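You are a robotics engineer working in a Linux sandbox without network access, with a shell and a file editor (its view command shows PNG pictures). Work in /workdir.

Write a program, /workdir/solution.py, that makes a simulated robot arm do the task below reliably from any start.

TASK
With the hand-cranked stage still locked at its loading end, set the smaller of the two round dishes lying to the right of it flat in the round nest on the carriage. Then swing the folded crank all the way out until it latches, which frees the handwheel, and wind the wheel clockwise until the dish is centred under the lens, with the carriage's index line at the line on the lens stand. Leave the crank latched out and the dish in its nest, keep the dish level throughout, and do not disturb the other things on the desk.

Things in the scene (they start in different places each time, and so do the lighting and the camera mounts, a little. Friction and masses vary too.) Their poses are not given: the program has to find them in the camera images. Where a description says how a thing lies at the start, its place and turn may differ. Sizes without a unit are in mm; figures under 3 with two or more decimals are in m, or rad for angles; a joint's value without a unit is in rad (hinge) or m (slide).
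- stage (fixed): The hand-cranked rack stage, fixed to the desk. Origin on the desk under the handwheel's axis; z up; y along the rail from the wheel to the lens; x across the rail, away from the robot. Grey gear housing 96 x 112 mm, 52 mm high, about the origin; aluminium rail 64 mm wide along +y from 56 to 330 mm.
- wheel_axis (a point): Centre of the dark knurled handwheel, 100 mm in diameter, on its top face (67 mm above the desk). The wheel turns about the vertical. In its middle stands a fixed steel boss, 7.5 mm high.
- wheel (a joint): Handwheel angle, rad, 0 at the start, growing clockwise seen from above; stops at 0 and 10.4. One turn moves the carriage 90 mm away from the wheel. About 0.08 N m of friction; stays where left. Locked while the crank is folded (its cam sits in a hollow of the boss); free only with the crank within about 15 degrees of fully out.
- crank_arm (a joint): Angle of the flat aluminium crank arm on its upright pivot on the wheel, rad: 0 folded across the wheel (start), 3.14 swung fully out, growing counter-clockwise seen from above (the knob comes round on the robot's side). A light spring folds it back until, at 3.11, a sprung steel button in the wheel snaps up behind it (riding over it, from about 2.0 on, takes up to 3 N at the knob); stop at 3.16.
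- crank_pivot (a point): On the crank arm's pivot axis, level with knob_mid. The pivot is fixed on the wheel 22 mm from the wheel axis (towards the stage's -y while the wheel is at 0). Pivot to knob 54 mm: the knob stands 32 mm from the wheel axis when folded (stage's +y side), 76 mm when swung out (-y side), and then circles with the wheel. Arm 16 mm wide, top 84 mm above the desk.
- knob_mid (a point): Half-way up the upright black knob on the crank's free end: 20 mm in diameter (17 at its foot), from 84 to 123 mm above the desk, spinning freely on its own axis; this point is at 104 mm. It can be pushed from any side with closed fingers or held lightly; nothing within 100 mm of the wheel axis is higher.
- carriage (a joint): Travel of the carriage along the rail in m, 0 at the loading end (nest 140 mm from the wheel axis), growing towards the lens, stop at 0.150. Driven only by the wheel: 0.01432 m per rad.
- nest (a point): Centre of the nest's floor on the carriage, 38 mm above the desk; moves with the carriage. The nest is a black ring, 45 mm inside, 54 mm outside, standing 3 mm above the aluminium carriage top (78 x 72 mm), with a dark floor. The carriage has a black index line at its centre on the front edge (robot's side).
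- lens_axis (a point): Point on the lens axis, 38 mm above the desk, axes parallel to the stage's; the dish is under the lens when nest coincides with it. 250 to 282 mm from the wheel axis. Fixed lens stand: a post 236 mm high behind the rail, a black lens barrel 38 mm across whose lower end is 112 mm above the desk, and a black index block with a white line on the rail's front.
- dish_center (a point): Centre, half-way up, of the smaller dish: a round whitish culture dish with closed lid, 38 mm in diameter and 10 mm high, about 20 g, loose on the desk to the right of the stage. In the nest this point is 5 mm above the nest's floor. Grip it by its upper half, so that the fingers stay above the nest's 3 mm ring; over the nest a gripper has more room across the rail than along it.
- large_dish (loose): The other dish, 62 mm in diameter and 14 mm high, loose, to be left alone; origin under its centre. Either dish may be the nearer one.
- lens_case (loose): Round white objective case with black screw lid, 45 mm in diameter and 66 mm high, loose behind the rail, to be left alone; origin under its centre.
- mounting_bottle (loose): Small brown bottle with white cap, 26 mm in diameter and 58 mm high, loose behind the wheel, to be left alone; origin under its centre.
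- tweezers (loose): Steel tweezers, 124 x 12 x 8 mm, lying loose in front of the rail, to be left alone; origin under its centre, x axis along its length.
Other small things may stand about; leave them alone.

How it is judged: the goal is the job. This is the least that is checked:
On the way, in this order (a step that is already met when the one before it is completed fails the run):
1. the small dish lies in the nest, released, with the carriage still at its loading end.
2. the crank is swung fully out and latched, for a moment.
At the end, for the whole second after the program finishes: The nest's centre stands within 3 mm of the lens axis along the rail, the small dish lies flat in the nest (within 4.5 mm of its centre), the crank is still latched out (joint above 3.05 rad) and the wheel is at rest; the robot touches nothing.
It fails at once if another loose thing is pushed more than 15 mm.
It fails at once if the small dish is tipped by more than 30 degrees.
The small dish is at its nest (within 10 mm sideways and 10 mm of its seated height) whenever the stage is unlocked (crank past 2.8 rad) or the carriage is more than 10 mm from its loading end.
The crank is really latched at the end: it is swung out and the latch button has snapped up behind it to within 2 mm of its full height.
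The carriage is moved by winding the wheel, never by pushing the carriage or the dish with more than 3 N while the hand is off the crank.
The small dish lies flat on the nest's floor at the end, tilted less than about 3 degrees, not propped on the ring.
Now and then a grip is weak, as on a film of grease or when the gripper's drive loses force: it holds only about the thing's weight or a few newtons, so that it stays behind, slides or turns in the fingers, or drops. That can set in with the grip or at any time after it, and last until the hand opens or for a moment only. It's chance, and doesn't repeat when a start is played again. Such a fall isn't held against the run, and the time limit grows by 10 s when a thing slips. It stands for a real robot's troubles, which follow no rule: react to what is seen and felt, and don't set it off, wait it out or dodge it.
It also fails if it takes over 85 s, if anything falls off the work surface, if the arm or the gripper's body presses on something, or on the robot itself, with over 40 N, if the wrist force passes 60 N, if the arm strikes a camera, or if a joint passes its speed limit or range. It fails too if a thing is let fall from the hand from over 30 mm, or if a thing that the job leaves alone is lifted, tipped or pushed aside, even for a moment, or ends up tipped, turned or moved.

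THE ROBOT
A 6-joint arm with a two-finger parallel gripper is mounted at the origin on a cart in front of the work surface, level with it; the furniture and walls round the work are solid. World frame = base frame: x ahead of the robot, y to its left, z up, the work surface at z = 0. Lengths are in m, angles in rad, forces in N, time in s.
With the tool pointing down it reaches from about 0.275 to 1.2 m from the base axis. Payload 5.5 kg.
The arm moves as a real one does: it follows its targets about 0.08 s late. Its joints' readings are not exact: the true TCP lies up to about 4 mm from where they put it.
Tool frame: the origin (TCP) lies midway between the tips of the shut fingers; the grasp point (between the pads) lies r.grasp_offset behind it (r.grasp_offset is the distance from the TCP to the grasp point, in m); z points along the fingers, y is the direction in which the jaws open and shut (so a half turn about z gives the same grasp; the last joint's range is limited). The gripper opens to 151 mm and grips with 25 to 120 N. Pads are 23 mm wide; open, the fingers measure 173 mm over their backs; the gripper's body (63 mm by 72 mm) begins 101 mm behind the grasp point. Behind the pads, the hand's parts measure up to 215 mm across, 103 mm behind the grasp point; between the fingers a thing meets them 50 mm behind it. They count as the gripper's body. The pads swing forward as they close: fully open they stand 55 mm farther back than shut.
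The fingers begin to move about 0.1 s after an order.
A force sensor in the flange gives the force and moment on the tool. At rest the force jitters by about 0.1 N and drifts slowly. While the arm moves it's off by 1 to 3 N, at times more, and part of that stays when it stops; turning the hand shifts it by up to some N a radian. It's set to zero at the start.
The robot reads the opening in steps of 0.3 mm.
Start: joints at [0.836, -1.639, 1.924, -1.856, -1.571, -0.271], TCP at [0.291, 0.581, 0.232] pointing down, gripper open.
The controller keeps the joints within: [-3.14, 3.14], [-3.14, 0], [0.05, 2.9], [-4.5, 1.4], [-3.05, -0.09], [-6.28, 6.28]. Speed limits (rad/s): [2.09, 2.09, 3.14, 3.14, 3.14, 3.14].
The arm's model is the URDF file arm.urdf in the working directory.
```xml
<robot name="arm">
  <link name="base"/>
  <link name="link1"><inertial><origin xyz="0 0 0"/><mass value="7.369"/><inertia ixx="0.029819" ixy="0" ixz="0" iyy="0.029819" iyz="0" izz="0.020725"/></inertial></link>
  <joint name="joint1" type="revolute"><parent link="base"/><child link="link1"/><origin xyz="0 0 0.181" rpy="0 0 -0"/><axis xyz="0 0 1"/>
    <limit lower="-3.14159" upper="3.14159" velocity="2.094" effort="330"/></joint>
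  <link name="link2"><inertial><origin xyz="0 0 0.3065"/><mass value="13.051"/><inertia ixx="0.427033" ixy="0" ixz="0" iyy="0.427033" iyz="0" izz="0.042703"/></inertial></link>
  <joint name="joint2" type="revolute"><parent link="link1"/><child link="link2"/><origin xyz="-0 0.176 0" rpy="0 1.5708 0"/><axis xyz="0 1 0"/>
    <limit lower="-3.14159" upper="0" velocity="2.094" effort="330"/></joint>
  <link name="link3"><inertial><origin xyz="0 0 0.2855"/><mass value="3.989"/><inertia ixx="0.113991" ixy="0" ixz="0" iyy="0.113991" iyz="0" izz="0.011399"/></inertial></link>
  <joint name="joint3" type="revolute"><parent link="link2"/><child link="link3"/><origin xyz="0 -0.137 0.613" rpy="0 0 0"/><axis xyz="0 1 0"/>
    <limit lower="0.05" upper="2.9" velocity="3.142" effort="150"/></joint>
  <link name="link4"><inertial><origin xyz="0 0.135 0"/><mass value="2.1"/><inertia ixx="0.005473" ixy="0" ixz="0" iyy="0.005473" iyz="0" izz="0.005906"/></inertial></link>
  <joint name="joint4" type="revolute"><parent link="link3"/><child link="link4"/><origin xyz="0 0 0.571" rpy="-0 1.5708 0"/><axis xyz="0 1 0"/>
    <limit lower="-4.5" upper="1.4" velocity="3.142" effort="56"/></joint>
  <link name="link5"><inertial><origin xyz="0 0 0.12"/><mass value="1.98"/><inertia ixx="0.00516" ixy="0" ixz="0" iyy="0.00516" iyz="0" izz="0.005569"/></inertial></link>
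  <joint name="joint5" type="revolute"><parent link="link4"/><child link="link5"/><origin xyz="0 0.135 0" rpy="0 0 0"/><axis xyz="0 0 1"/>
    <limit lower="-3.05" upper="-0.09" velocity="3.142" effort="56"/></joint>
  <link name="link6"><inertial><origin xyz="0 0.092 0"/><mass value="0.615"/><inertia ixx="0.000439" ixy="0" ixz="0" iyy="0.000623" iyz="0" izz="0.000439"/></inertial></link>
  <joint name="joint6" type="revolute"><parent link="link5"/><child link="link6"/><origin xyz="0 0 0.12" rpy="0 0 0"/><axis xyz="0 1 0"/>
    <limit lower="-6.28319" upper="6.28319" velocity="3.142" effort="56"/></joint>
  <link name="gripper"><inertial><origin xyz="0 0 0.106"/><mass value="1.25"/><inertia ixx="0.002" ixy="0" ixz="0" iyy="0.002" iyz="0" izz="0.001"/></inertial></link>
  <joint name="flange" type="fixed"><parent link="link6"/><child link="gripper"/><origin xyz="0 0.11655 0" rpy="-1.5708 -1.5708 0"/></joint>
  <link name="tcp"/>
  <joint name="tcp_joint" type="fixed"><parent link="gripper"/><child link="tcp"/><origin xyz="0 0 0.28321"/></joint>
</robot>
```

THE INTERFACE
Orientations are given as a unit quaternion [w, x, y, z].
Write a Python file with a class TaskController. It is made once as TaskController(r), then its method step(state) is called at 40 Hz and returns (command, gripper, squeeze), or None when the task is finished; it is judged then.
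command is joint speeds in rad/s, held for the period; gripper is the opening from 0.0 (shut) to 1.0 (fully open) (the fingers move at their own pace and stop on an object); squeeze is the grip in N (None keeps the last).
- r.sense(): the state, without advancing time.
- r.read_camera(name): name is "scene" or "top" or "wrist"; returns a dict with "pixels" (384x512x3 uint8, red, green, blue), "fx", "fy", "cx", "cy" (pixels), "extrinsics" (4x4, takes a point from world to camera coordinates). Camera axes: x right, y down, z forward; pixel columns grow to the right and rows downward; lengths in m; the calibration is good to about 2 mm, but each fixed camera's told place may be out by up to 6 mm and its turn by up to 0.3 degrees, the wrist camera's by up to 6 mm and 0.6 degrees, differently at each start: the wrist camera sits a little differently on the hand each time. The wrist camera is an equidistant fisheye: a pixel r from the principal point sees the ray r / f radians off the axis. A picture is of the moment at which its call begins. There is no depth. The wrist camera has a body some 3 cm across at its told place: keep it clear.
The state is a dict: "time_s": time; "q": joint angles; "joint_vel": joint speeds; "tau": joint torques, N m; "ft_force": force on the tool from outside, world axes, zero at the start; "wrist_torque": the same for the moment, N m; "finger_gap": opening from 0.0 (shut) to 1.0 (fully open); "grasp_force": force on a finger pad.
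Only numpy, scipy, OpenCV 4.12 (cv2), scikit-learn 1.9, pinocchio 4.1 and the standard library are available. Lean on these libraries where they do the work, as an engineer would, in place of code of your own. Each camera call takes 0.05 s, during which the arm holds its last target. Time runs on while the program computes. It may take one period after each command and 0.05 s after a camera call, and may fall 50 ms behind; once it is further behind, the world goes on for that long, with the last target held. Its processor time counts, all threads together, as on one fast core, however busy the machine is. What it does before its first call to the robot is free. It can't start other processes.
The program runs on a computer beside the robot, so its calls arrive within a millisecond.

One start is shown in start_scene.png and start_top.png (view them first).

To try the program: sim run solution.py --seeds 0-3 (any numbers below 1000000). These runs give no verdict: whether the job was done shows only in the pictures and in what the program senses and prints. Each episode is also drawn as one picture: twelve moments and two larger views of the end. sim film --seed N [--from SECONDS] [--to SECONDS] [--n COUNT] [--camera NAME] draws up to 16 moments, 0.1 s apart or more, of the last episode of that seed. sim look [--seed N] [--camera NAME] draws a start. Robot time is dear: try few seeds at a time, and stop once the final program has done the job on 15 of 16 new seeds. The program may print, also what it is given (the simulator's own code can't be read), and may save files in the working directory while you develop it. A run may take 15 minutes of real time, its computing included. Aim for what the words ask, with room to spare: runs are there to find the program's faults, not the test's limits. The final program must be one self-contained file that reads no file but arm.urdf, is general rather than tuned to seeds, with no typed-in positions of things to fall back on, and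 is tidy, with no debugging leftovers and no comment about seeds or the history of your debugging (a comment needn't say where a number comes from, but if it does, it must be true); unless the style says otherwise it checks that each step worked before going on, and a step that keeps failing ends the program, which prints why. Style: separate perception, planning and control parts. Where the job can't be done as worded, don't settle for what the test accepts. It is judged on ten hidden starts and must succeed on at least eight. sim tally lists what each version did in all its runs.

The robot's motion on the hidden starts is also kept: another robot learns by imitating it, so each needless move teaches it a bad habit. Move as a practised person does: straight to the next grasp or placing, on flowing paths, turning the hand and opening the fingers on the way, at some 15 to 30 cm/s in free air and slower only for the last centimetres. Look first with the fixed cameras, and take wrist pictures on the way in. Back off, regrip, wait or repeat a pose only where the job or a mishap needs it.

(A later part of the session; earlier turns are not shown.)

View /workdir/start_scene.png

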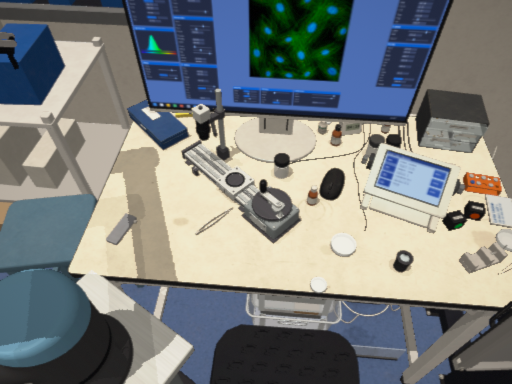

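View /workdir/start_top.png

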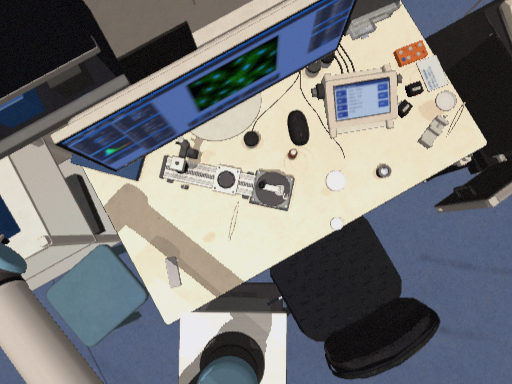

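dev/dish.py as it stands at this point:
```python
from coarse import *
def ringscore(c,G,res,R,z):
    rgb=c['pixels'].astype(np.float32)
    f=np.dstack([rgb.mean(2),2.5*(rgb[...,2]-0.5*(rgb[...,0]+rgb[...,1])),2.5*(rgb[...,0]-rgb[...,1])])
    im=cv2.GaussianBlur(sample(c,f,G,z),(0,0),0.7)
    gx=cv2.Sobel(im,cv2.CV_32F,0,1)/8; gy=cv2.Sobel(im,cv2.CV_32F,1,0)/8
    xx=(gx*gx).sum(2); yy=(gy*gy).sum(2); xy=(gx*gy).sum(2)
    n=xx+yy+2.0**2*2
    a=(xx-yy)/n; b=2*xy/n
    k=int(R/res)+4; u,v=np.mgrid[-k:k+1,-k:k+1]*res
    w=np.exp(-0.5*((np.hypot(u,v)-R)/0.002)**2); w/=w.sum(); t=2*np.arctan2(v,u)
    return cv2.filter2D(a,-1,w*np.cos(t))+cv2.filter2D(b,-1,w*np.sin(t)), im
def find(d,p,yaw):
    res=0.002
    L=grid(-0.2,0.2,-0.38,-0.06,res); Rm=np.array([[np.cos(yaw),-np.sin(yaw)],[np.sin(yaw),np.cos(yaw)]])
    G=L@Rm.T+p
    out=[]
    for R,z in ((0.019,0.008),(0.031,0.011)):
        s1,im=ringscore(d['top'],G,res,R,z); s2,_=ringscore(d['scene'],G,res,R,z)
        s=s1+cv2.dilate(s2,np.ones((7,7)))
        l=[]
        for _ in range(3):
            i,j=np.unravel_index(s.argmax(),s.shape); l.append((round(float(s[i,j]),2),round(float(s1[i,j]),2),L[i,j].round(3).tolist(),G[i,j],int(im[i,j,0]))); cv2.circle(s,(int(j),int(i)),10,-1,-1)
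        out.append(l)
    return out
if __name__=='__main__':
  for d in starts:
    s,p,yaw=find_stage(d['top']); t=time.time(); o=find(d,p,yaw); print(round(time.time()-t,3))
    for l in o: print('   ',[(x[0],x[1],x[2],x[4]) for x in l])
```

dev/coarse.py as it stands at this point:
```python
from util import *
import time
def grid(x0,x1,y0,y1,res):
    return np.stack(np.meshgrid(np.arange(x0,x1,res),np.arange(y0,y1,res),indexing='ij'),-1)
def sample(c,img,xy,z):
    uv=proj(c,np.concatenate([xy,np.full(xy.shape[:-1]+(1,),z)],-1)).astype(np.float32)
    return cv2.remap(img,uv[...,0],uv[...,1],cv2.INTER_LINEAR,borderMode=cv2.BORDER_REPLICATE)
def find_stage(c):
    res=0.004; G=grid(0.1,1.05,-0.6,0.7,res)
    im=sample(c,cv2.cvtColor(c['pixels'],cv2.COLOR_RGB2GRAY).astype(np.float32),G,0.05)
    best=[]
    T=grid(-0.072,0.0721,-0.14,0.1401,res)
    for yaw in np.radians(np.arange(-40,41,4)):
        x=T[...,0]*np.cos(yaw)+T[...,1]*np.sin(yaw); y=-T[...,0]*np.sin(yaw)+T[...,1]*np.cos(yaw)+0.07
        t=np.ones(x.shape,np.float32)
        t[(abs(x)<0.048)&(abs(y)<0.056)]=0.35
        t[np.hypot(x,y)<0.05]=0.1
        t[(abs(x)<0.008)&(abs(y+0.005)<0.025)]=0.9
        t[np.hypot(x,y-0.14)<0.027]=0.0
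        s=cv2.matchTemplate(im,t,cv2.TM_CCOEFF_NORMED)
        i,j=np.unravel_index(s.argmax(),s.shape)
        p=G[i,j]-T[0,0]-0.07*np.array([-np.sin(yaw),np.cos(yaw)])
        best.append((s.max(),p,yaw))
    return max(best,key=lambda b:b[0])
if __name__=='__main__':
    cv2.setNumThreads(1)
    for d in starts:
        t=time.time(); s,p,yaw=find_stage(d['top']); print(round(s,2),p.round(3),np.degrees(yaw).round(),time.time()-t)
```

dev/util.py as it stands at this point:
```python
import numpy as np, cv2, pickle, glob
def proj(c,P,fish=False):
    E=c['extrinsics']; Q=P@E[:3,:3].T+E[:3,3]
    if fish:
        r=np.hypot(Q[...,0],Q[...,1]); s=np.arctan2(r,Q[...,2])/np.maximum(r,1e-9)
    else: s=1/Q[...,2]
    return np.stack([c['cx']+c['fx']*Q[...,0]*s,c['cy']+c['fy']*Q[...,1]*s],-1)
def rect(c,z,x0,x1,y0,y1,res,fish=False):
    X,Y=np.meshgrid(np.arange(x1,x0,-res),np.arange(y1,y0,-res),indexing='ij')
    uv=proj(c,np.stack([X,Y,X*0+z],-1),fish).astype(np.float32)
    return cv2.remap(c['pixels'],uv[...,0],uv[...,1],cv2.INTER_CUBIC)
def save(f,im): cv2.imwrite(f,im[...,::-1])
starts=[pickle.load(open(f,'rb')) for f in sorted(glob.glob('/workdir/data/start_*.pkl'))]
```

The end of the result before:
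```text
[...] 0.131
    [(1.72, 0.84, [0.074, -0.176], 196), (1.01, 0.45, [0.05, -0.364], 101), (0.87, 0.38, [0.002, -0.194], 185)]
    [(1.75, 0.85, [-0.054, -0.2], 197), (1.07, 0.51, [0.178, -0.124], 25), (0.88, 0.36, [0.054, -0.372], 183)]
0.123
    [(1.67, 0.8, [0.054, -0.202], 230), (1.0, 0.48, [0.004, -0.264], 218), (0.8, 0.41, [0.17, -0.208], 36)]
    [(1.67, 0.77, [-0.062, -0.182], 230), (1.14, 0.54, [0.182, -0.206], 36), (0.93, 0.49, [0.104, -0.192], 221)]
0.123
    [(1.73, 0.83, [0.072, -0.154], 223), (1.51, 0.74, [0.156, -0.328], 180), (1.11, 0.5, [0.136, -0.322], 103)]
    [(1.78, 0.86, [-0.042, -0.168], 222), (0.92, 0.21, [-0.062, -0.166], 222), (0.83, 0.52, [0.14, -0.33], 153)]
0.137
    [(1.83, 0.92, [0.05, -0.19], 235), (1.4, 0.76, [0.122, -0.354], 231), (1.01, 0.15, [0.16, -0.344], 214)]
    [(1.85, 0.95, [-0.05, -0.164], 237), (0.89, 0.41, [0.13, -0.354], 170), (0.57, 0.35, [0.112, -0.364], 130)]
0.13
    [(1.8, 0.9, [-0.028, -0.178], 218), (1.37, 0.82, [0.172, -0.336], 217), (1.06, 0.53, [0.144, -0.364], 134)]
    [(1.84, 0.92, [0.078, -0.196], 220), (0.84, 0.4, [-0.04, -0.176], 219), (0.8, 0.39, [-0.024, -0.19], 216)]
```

```bash
cd /workdir; cat > dev/explore.py <<'E'
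import sys; sys.path.insert(0,'/workdir/dev')
import numpy as np, pinocchio as pin, pickle, time
import dish
from coarse import find_stage
DT=0.025
def Rdown(a): return np.array([[np.cos(a),np.sin(a),0],[np.sin(a),-np.cos(a),0],[0,0,-1.]])
class TaskController:
    def __init__(s,r):
        s.r=r; s.m=pin.buildModelFromUrdf('arm.urdf'); s.d=s.m.createData(); s.f=s.m.getFrameId('tcp')
        s.st=r.sense(); s.q=s.st['q'].copy(); s.g=1.0; s.log=[]; s.pics=[]; s.gen=s.run()
        s.p=s.fk(s.q)[:3,3]; s.a=np.arctan2(s.fk(s.q)[1,0],s.fk(s.q)[0,0])
    def fk(s,q): pin.framesForwardKinematics(s.m,s.d,q); return s.d.oMf[s.f].homogeneous.copy()
    def go(s,p,a):
        q=s.q.copy()
        for _ in range(3):
            T=s.fk(q); J=pin.computeFrameJacobian(s.m,s.d,q,s.f,pin.LOCAL_WORLD_ALIGNED)
            q+=np.linalg.solve(J,np.r_[p-T[:3,3],pin.log3(Rdown(a)@T[:3,:3].T)])
        v=(q-s.q)/DT; s.q=q; s.p=np.array(p); s.a=a; return v
    def pic(s,tag):
        st=s.r.sense(); c=s.r.read_camera('wrist'); c.update(state=st,tag=tag,T=s.fk(st['q'])); s.pics.append(c)
    def move(s,p,a,T,n=0,tag=''):
        p0,a0=s.p,s.a; N=int(T/DT)
        for i in range(1,N+1):
            u=i/N; u=u**3*(10-15*u+6*u*u)
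            if n and i%n==0: s.pic(tag)
            yield s.go(p0+(np.array(p)-p0)*u,a0+(a-a0)*u)
    def wait(s,T,tag=None):
        for _ in range(int(T/DT)): yield np.zeros(6)
        if tag: s.pic(tag)
    def touch(s):
        yield from s.wait(0.3); f0=s.st['ft_force'][2]
        while s.st['ft_force'][2]-f0<4 and s.p[2]>-0.03: yield s.go(s.p-[0,0,0.008*DT],s.a)
        print('touch gap',s.st['finger_gap']*151,'z',s.fk(s.st['q'])[2,3],s.p[2])
        yield from s.wait(0.2,'touch'); print(s.st['ft_force'],s.fk(s.st['q'])[2,3],s.p[2])
    def run(s):
        s.fixed=d={n:s.r.read_camera(n) for n in('top','scene')}; s.pic('start')
        _,w,yaw=find_stage(d['top']); D=dish.find(d,w,yaw)[0][0][3]
        ex=np.array([np.cos(yaw),np.sin(yaw)]); ey=np.array([-ex[1],ex[0]]); s.info=(w,yaw,D)
        s.g=0.4; A=yaw-np.pi/2
        yield from s.move([*(w+0.12*ey-0.1*ex),0.24],yaw-0.3,2.5,12,'in1')
        yield from s.move([*D,0.10],A,2.0,10,'in2')
        yield from s.wait(0.4,'hover')
        yield from s.move([*D,0.02],A,1.0,10,'down')
        yield from s.wait(0.4,'low')
        yield from s.move([*D,0.16],A,1.0)
        yield from s.move([*(w+0.14*ey),0.16],A,1.5,12,'tonest')
        yield from s.move([*(w+0.14*ey),0.06],A,1.0,12,'nest')
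        yield from s.wait(0.4,'nestlow')
        yield from s.move([*(w+0.14*ey),0.16],A,1.0)
        yield from s.move([*(w+0.032*ey),0.15],yaw-np.pi,1.5,15,'toknob')
        yield from s.wait(0.4,'knob')
        yield from s.move([*(w-0.076*ey),0.14],yaw-np.pi,1); yield from s.wait(0.4,'out')
        F=w-0.11*ex-0.03*ey
        yield from s.move([*F,0.14],yaw-np.pi,1)
        yield from s.move([*F,0.008],yaw-np.pi,1.2)
        for g in (0.4,0.25,0.0):
            s.g=g; yield from s.wait(0.5); yield from s.touch(); yield from s.move([*F,0.008],s.a,0.3)
    def step(s,st):
        s.st=st; q0=s.q.copy()
        try: v=next(s.gen)
        except StopIteration:
            pickle.dump(dict(log=s.log,pics=s.pics,fixed=s.fixed,info=s.info),open('data/ex_%d.pkl'%time.time_ns(),'wb')); return None
        s.log.append((st,q0,s.fk(st['q'])[:3,3],s.p)); return v,s.g,25
E
sim run dev/explore.py --seeds 0
```

```text
seed 0: ran (28.12 s, 0.07 s of it while the program computed)
  peaks (forces smoothed over 0.04 s; joint_speed as a share of its limit): {'wrist_N': 39.19, 'joint_speed': 0.52}
  printed:
    touch gap 60.361949602122024 z -0.005766453732703125 -0.006399999999999985
    [-17.70041744   5.3231151   29.55301565] -0.005890625669218441 -0.006399999999999985
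    touch gap 37.6879177718833 z -0.0020091493668367155 -0.002599999999999995
    [-15.98172209   2.90069455  23.86694343] -0.002157614125076479 -0.002599999999999995
    touch gap 0.0 z 0.00023710854574843232 -0.00039999999999999433
    [-21.02401313   5.03096398  34.2351178 ] 0.0001778027801985771 -0.00039999999999999433
seed 0 drawn, picture: /workdir/pics/film_13_0.png
1 run
```

```bash
cd /workdir/dev; python3 -c "
from util import *
e=pickle.load(open(sorted(glob.glob('../data/ex_*'))[-1],'rb'))
P=e['pics'];print(len(P),[p['tag'] for p in P])
ims=[]
for i,p in enumerate(P):
    im=p['pixels'].copy();cv2.putText(im,'%d %s'%(i,p['tag']),(5,20),0,0.7,(255,0,0),2);ims.append(im)
sel=[5,7,9,11,13,15,17,19,22,24,26,28,30,31,33,34,36,37,38,39]
S=[ims[i] for i in sel]
save('../pics/m.png',np.vstack([np.hstack(S[i:i+4]) for i in range(0,20,4)]))
for st,q0,x,p in e['log'][20:66]: print(round(st['time_s'],3),st['joint_vel'][0].round(3),(q0-st['q'])[0].round(4),st['ft_force'].round(1),round(st['finger_gap'],3))
print([(l[1]-l[0]['q']).round(5) for l in e['log'] if abs(l[0]['time_s']-P[17]['state']['time_s'])<0.06])
for p in P[:8]: print((np.linalg.inv(p['T'])@np.linalg.inv(p['extrinsics']))[:3,3].round(4))
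"
```

View /workdir/pics/m.png

```text
41 ['start', 'in1', 'in1', 'in1', 'in1', 'in1', 'in1', 'in1', 'in1', 'in2', 'in2', 'in2', 'in2', 'in2', 'in2', 'in2', 'in2', 'hover', 'down', 'down', 'down', 'down', 'low', 'tonest', 'tonest', 'tonest', 'tonest', 'tonest', 'nest', 'nest', 'nest', 'nestlow', 'toknob', 'toknob', 'toknob', 'toknob', 'knob', 'out', 'touch', 'touch', 'touch']
0.7 -0.21 -0.0172 [-1.4  1.3 -0.5] 0.534
0.725 -0.233 -0.0188 [-1.   0.4 -0.6] 0.507
0.75 -0.254 -0.0205 [-1.6  0.7  0.7] 0.481
0.775 -0.278 -0.0222 [-1.7  1.7  0.6] 0.455
0.85 -0.144 -0.0139 [ 0.7 -1.3  0.3] 0.402
0.875 -0.195 -0.0193 [-0.9  3.4 -0.7] 0.4
0.9 -0.262 -0.0239 [-1.1  2.9 -0.6] 0.4
0.925 -0.323 -0.0276 [-0.3  2.3 -1.4] 0.4
0.95 -0.372 -0.0305 [-0.8  0.9 -0.9] 0.4
0.975 -0.413 -0.0331 [-1.3  1.3 -0.7] 0.4
1.0 -0.449 -0.0354 [ 0.5  1.7 -1.2] 0.4
1.025 -0.48 -0.0376 [ 3.   2.4 -0.3] 0.4
1.05 -0.51 -0.0398 [0.5 1.3 0.1] 0.4
1.075 -0.535 -0.0419 [0.2 2.4 0.1] 0.4
1.1 -0.569 -0.0441 [ 0.9  0.9 -0.6] 0.4
1.125 -0.597 -0.0462 [ 0.7  1.7 -0.1] 0.4
1.2 -0.299 -0.0273 [ 2.6 -0.2 -0.7] 0.4
1.225 -0.386 -0.0371 [ 0.2  4.2 -0.3] 0.4
1.25 -0.508 -0.0449 [-0.4  4.2  0. ] 0.4
1.275 -0.606 -0.0506 [-0.3  2.9  0. ] 0.4
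1.3 -0.685 -0.0548 [-0.8  1.6 -0.6] 0.4
1.325 -0.742 -0.058 [-0.1  1.2 -0.6] 0.4
1.35 -0.785 -0.0606 [ 0.8  1.8 -2.4] 0.4
1.375 -0.819 -0.0629 [ 1.6  2.1 -1.9] 0.4
1.4 -0.853 -0.0649 [ 1.9  2.3 -0.9] 0.4
1.425 -0.88 -0.0668 [ 2.3 -0.7 -2.4] 0.4
1.45 -0.905 -0.0685 [ 1.8 -2.2 -0.3] 0.4
1.475 -0.929 -0.0701 [ 2.2 -0.1  0.2] 0.4
1.55 -0.448 -0.0397 [ 3.  -1.8  0.1] 0.4
1.575 -0.56 -0.0526 [ 0.1  4.4 -0.3] 0.4
1.6 -0.715 -0.0622 [ 1.   5.1 -0.1] 0.4
1.625 -0.841 -0.0685 [1.9 3.3 1.5] 0.4
1.65 -0.925 -0.0724 [2.6 2.  1.3] 0.4
1.675 -0.977 -0.0747 [ 2.1 -1.5 -0.1] 0.4
1.7 -1.01 -0.0759 [ 2.7 -1.1 -0.4] 0.4
1.725 -1.028 -0.0765 [ 3.7 -0.2 -0.8] 0.4
1.75 -1.035 -0.0766 [ 2.9 -0.5 -0.9] 0.4
1.775 -1.039 -0.0764 [ 2.5 -0.3 -0.6] 0.4
1.8 -1.037 -0.0759 [ 2.1 -1.6 -0.7] 0.4
1.825 -1.029 -0.0752 [ 3.4 -2.2  0.3] 0.4
1.9 -0.472 -0.0401 [ 5.3 -4.9 -0.2] 0.4
1.925 -0.564 -0.0515 [ 3.4  2.4 -0.3] 0.4
1.95 -0.7 -0.0592 [ 3.8  1.6 -0.9] 0.4
1.975 -0.798 -0.0634 [ 2.5 -1.5 -0.1] 0.4
2.0 -0.854 -0.065 [ 3.  -1.9  0.2] 0.4
2.025 -0.878 -0.0649 [ 4.5 -2.  -1.1] 0.4
[array([-0.e+00, -1.e-05,  0.e+00, -0.e+00,  0.e+00, -0.e+00]), array([ 0., -0.,  0., -0., -0., -0.]), array([-0.e+00, -1.e-05,  0.e+00,  0.e+00,  0.e+00, -0.e+00])]
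[ 0.0794  0.0206 -0.2239]
[ 0.0794  0.0206 -0.2239]
[ 0.0794  0.0206 -0.2239]
[ 0.0794  0.0206 -0.2239]
[ 0.0794  0.0206 -0.2239]
[ 0.0794  0.0206 -0.2239]
[ 0.0794  0.0206 -0.2239]
[ 0.0794  0.0206 -0.2239]
```

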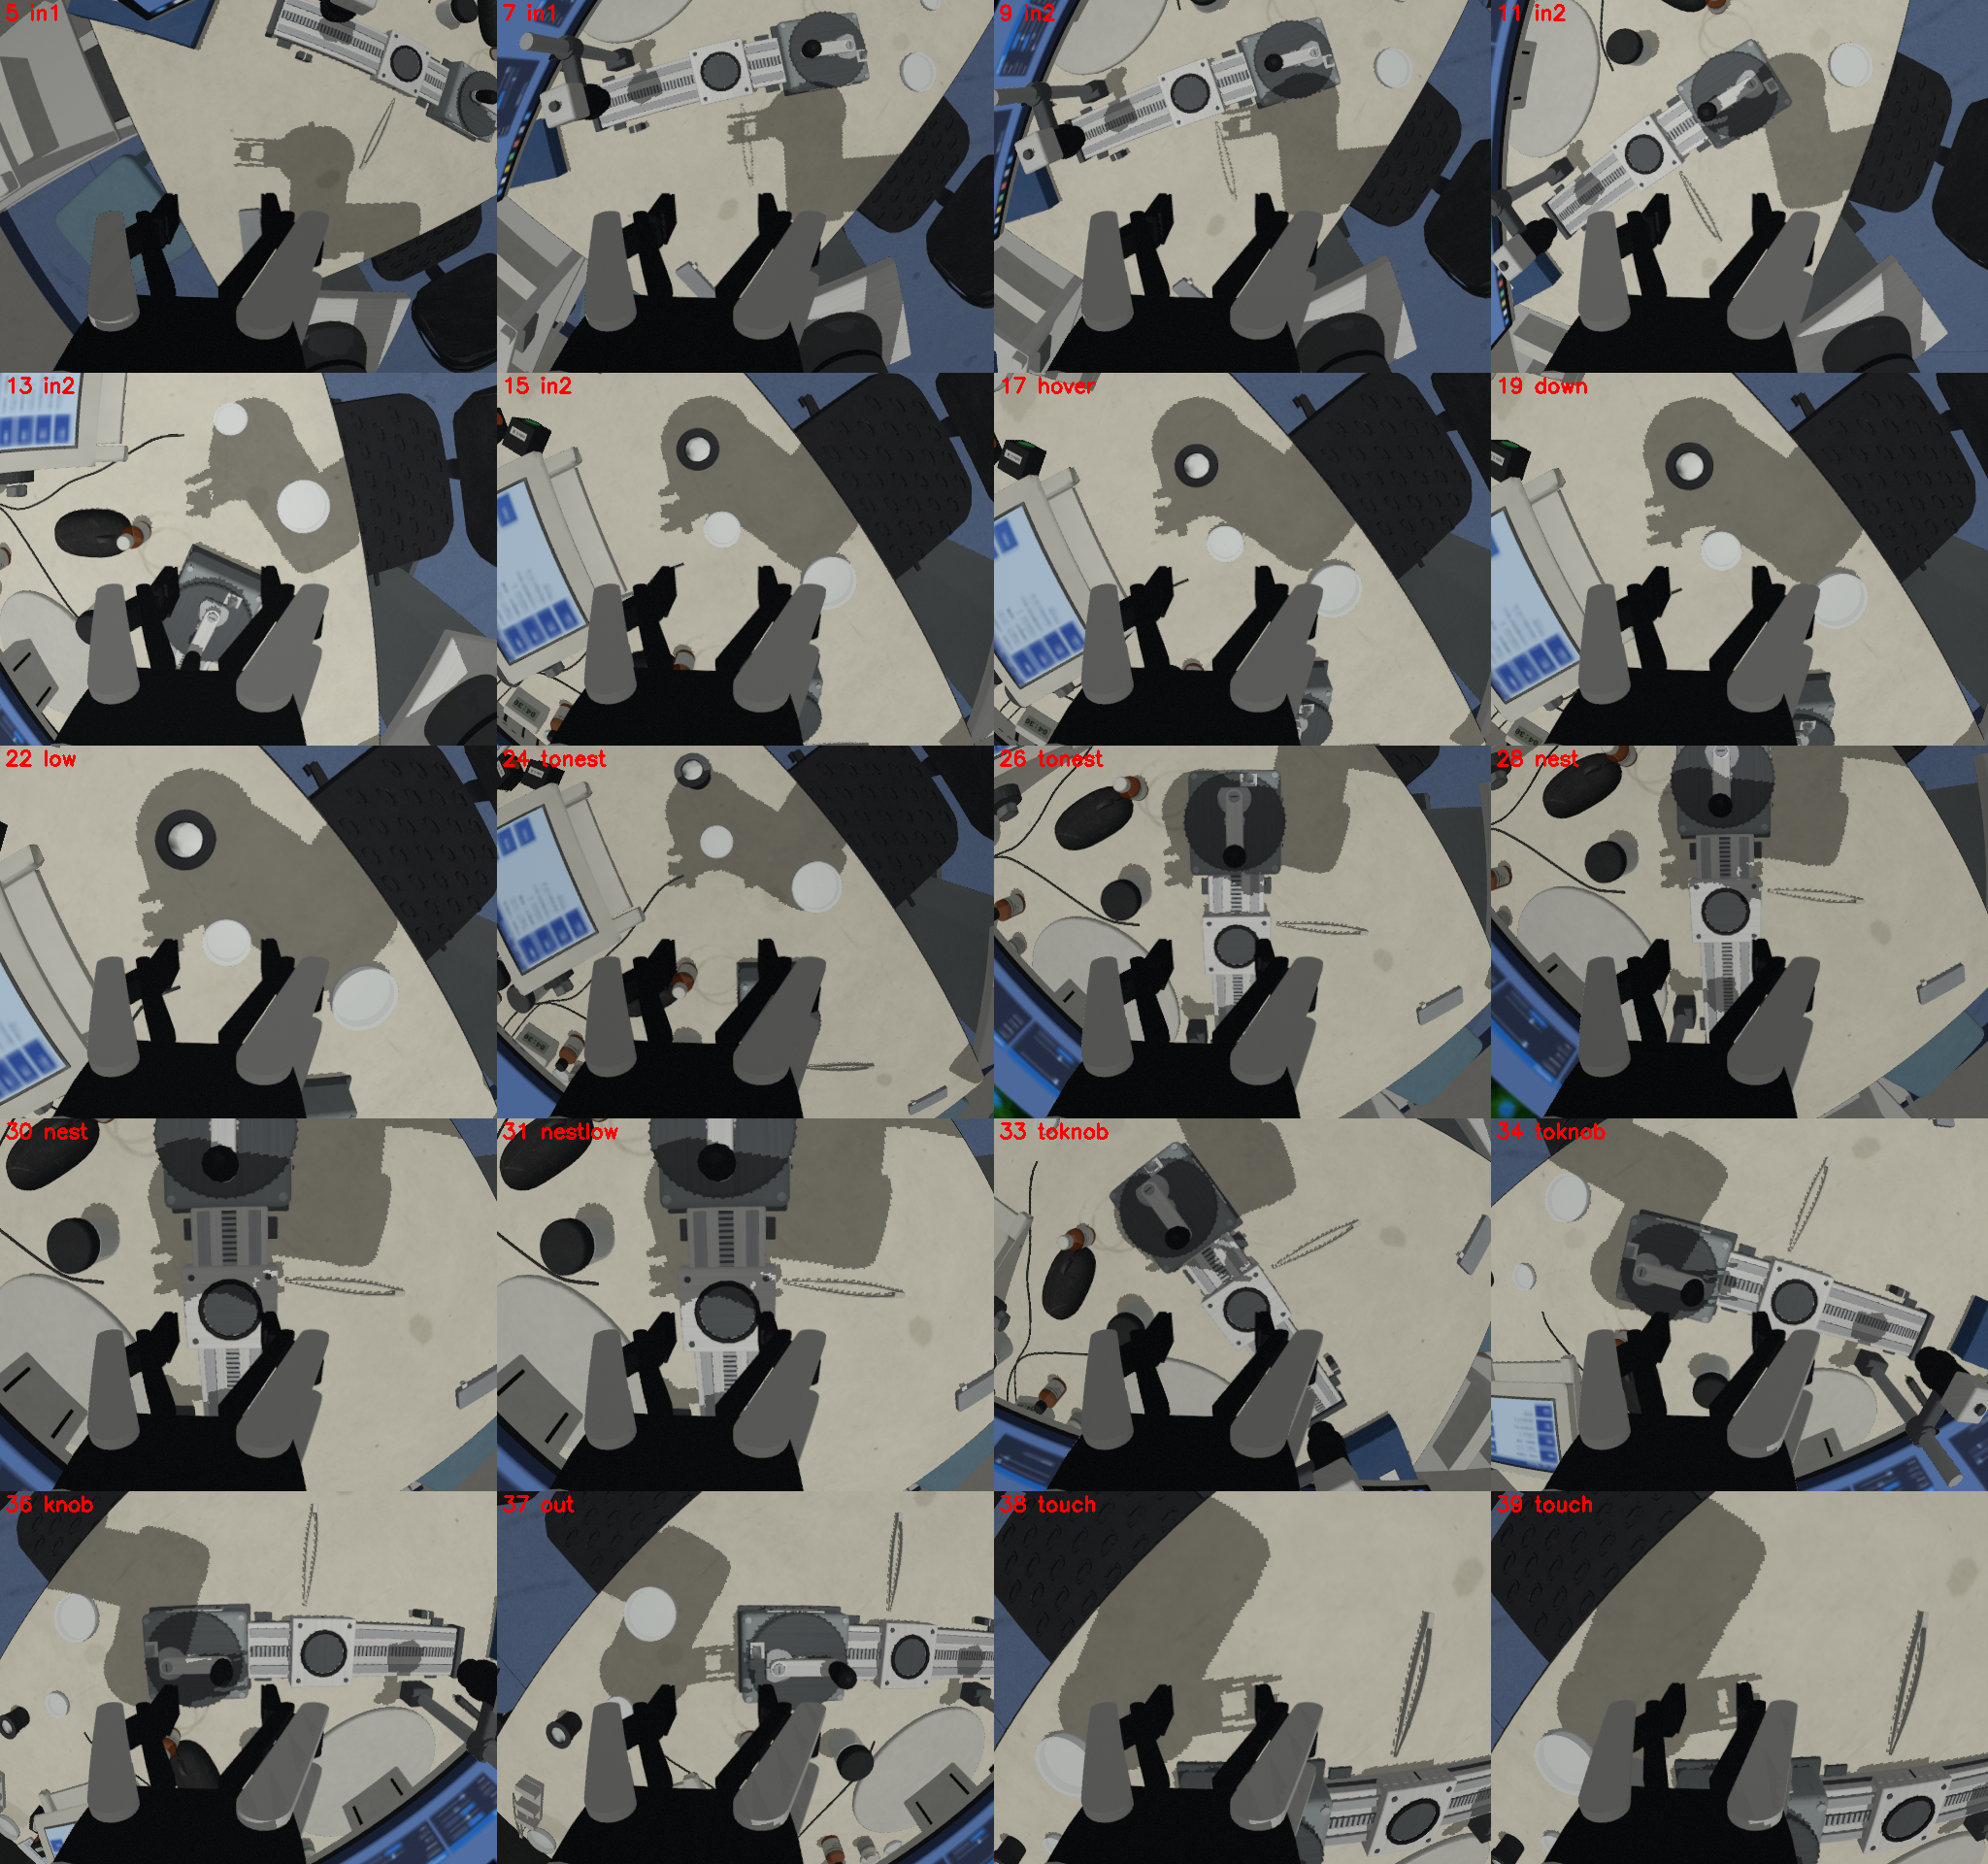

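```bash
cd /workdir/dev; python3 -c "
from util import *
e=pickle.load(open(sorted(glob.glob('../data/ex_*'))[-1],'rb'))
P=e['pics']
def z(i,x,y,w,h,k): 
    im=(255*(P[i]['pixels'][y:y+h,x:x+w]/255.)**0.7).astype(np.uint8)
    return cv2.resize(im,None,fx=k,fy=k,interpolation=cv2.INTER_CUBIC)
save('../pics/m.png',np.vstack([z(36,130,90,380,130,4),z(7,30,0,380,150,4),z(22,130,170,190,80,8)]))
save('../pics/m2.png',np.vstack([np.hstack([z(31,150,0,190,250,4),z(26,150,10,190,250,4)]),z(39,130,280,380,100,4)]))
"
```

View /workdir/pics/m.png

View /workdir/pics/m2.png

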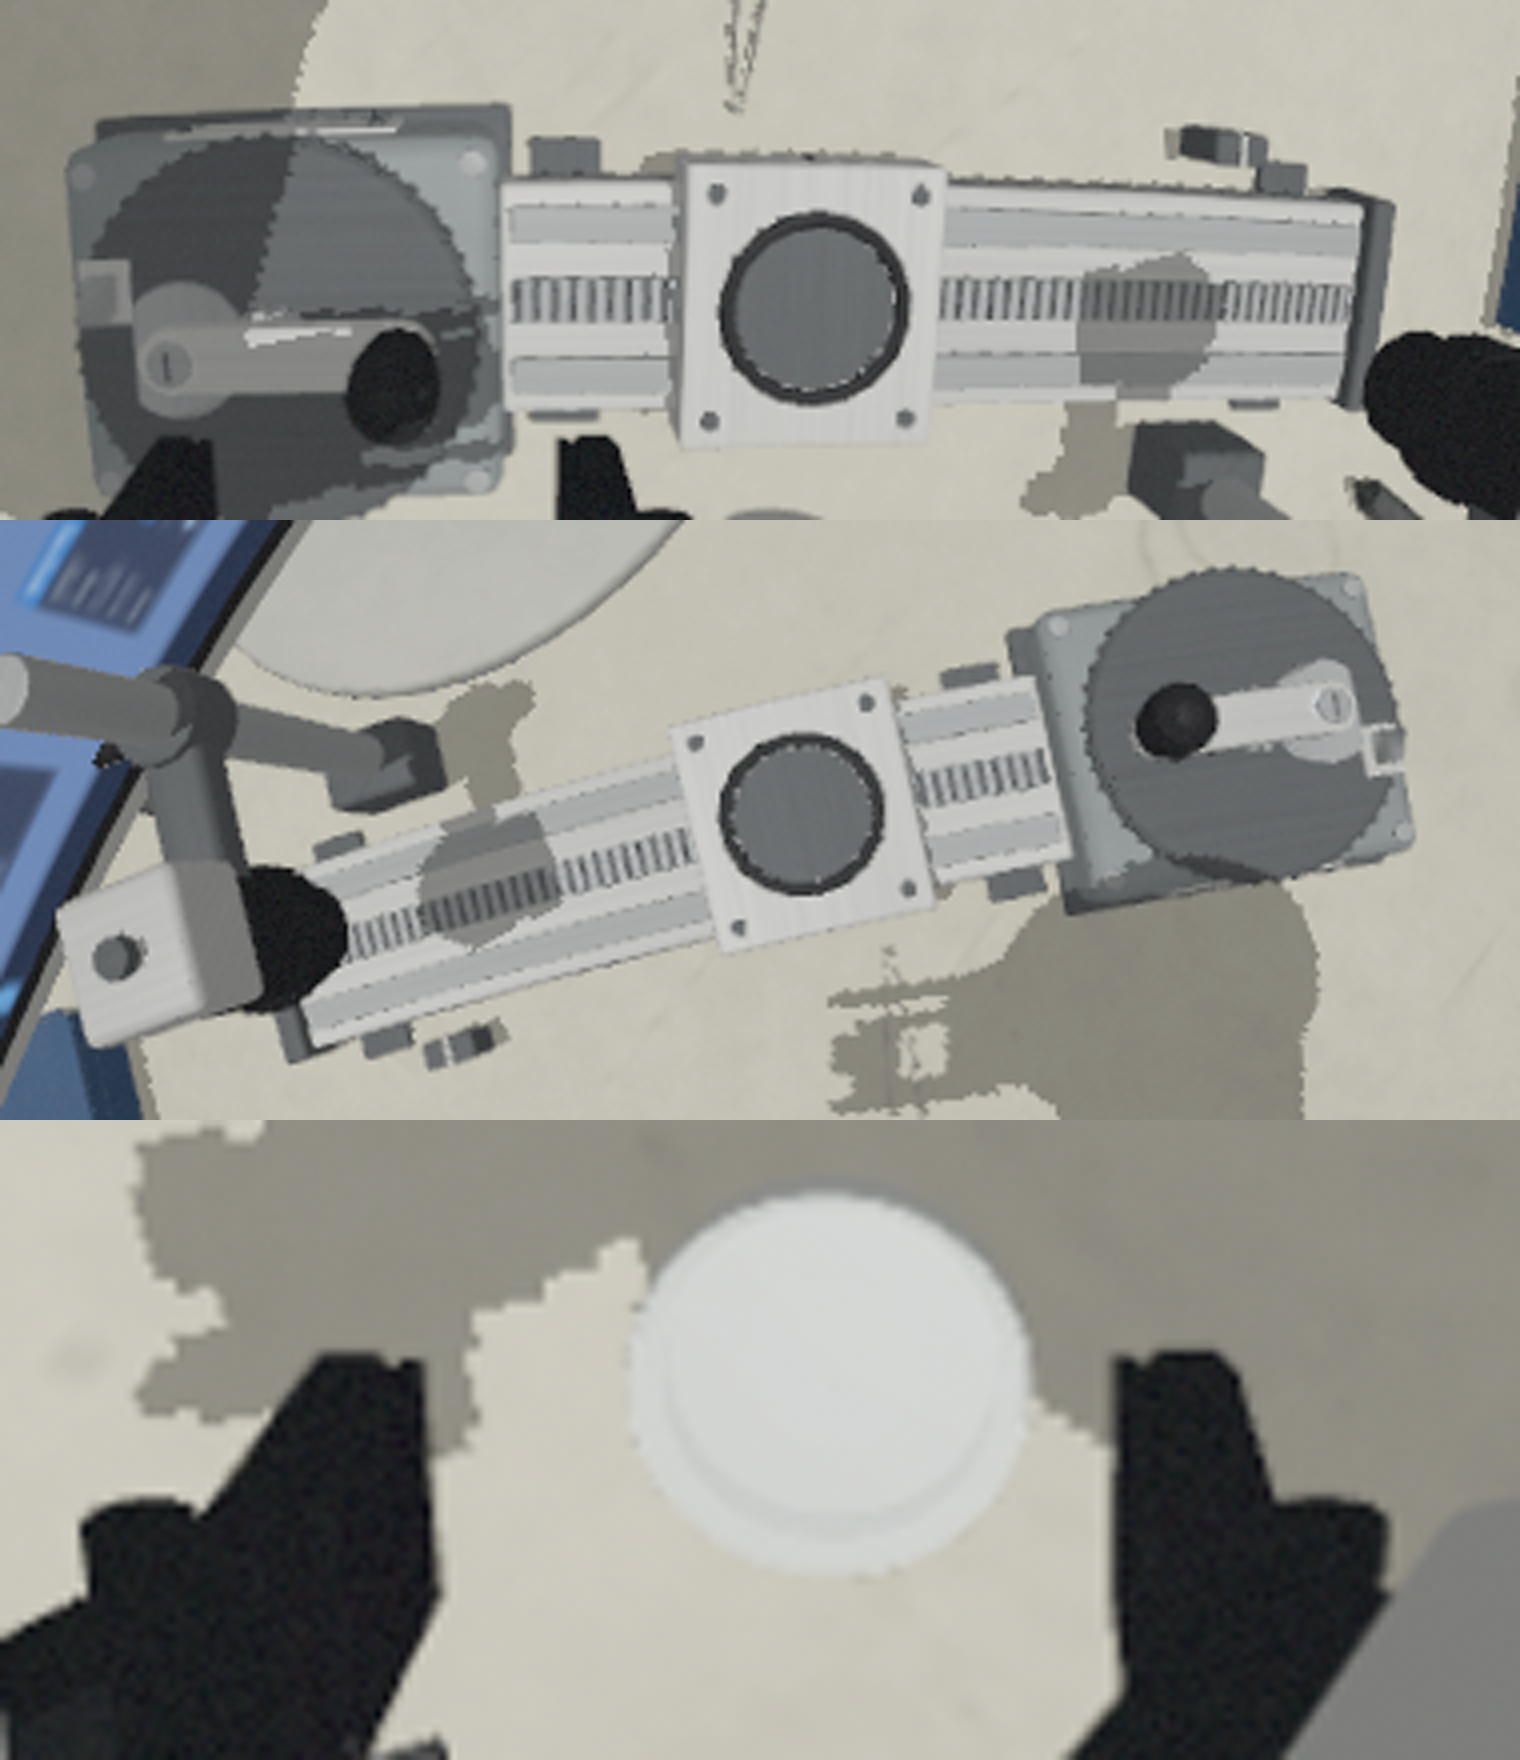

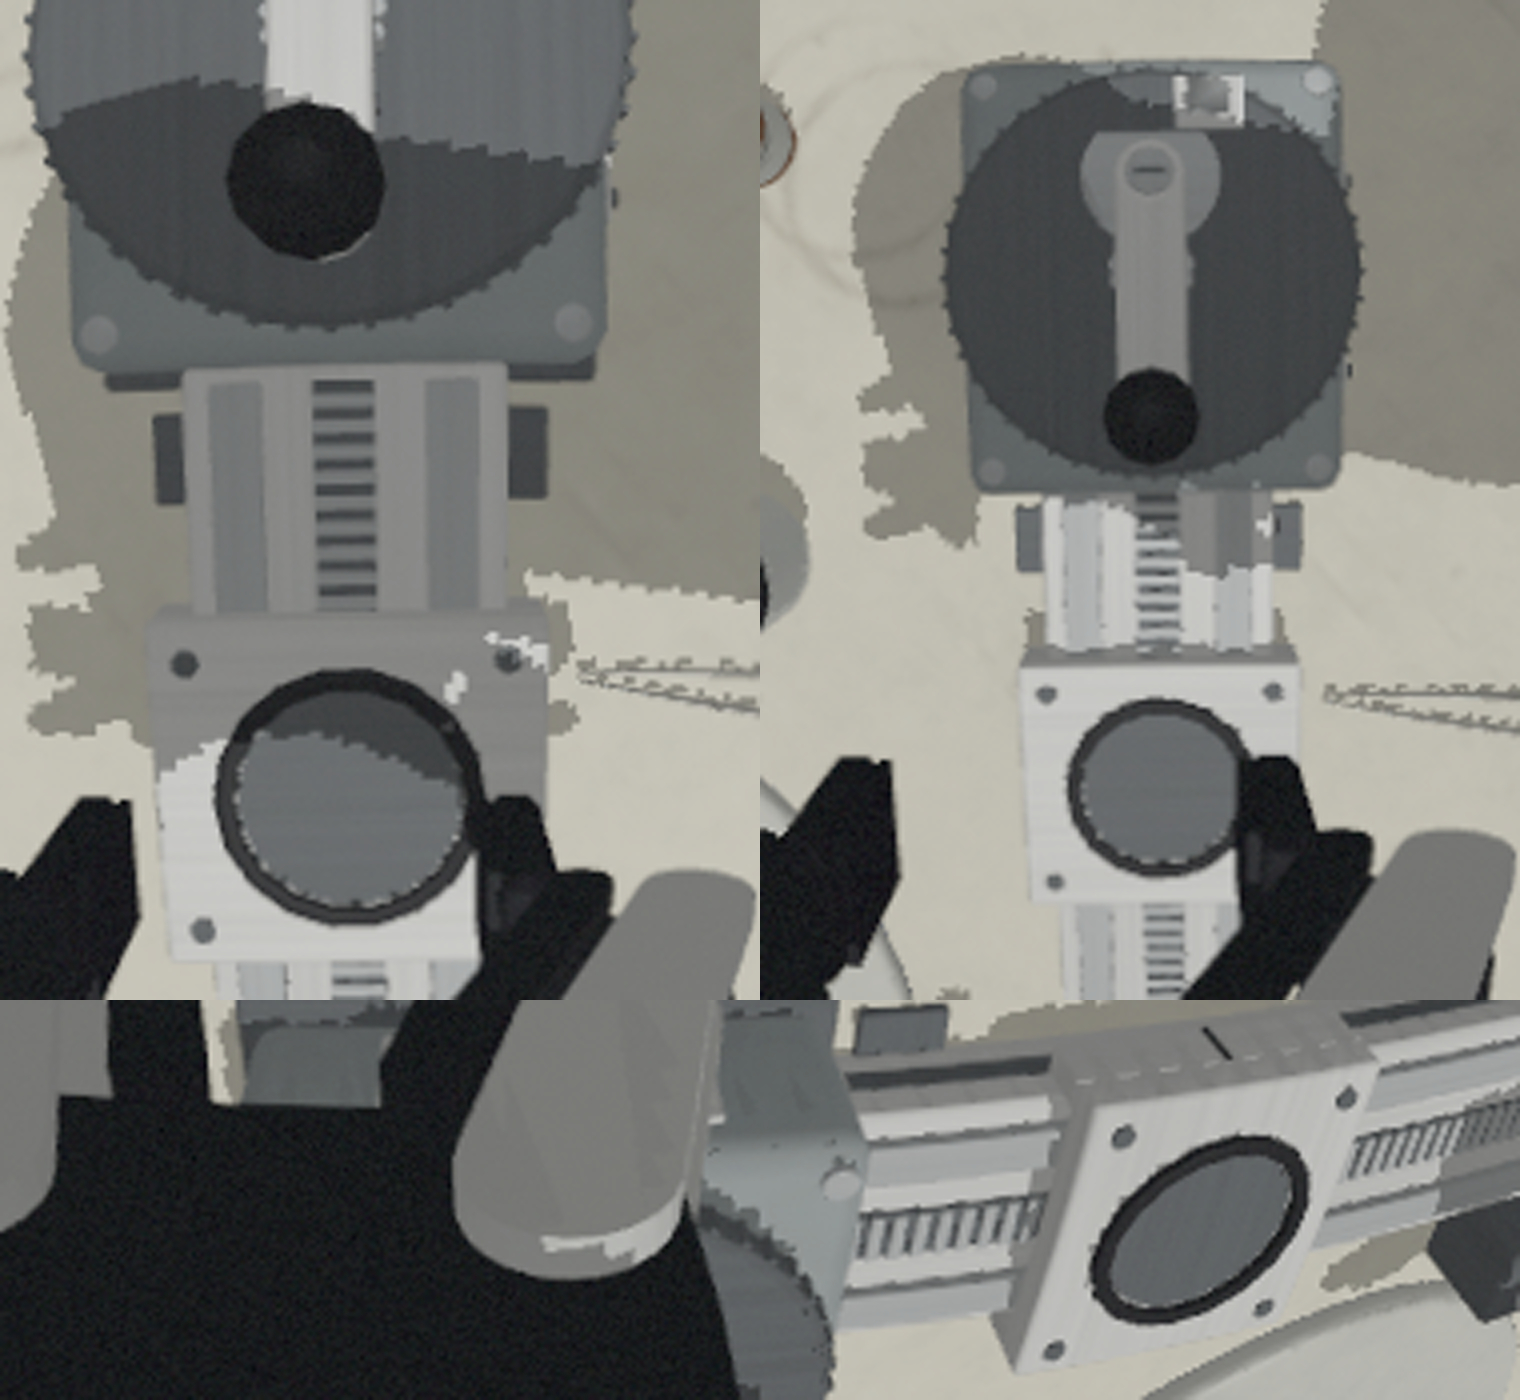

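```bash
cd /workdir; python3 - <<'E'
s=open('dev/explore.py').read()
s=s.replace("<4 and s.p[2]>-0.03: yield s.go(s.p-[0,0,0.008*DT],s.a)","<1.5 and s.p[2]>-0.03: yield s.go(s.p-[0,0,0.004*DT],s.a)")
s=s.replace("yield from s.wait(0.2,'touch');","s.zt=s.fk(s.st['q'])[2,3]; yield s.go(s.p+[0,0,0.0006],s.a); yield from s.wait(0.2,'touch');")
s=s.replace("for g in (0.4,0.25,0.0):","for g in (0.4,):").replace("s.move([*F,0.008],yaw-np.pi,1.2)","s.move([*F,0.0],yaw-np.pi,1.2)").replace("F=w-0.11*ex-0.03*ey","F=w-0.10*ex-0.03*ey").replace("info=s.info","info=s.info,zt=s.zt")
s=s.replace("D=dish.find(d,w,yaw)[0][0][3]","D=[c for c in dish.find(d,w,yaw)[0] if c[2][1]>-0.25][0][3]")
open('dev/explore.py','w').write(s)
E
sim run dev/explore.py --seeds 4-6; cd dev;  python3 -c "
from util import *
rows=[]
for f in sorted(glob.glob('../data/ex_*'))[1:]:
    P=pickle.load(open(f,'rb'))['pics']
    rows.append(np.hstack([P[7]['pixels'],cv2.resize(P[20]['pixels'][100:292,130:386],(512,384),interpolation=cv2.INTER_CUBIC),P[30]['pixels'],P[36]['pixels']]))
save('../pics/m.png',np.vstack(rows))"
```

View /workdir/pics/m.png

```text
seed 4: ran (23.18 s, 0.31 s of it while the program computed)
  peaks (forces smoothed over 0.04 s; joint_speed as a share of its limit): {'wrist_N': 6.31, 'joint_speed': 0.5}
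  printed:
    touch gap 60.361949602122024 z -0.005979528800756251 -0.0063000000000000035
    [3.73996059 0.80851074 0.47941624] -0.0056938317624369295 -0.005700000000000004
seed 5: ran (22.99 s, 0.17 s of it while the program computed)
  peaks (forces smoothed over 0.04 s; joint_speed as a share of its limit): {'wrist_N': 6.91, 'joint_speed': 0.52}
  printed:
    touch gap 60.361949602122024 z -0.005785345317560975 -0.006100000000000003
    [-0.24413604 -3.25414626  0.91905527] -0.005493403346796266 -0.005500000000000003
seed 6: ran (22.97 s, 0.17 s of it while the program computed)
  peaks (forces smoothed over 0.04 s; joint_speed as a share of its limit): {'wrist_N': 6.7, 'joint_speed': 0.53}
  printed:
    touch gap 60.361949602122024 z -0.0057036227931233086 -0.006000000000000003
    [-4.16666749 -2.86048059  0.33195647] -0.005396219018169224 -0.005400000000000003
seed 4 drawn, picture: /workdir/pics/film_16_4.png
seed 5 drawn, picture: /workdir/pics/film_16_5.png
seed 6 drawn, picture: /workdir/pics/film_16_6.png
3 run
```

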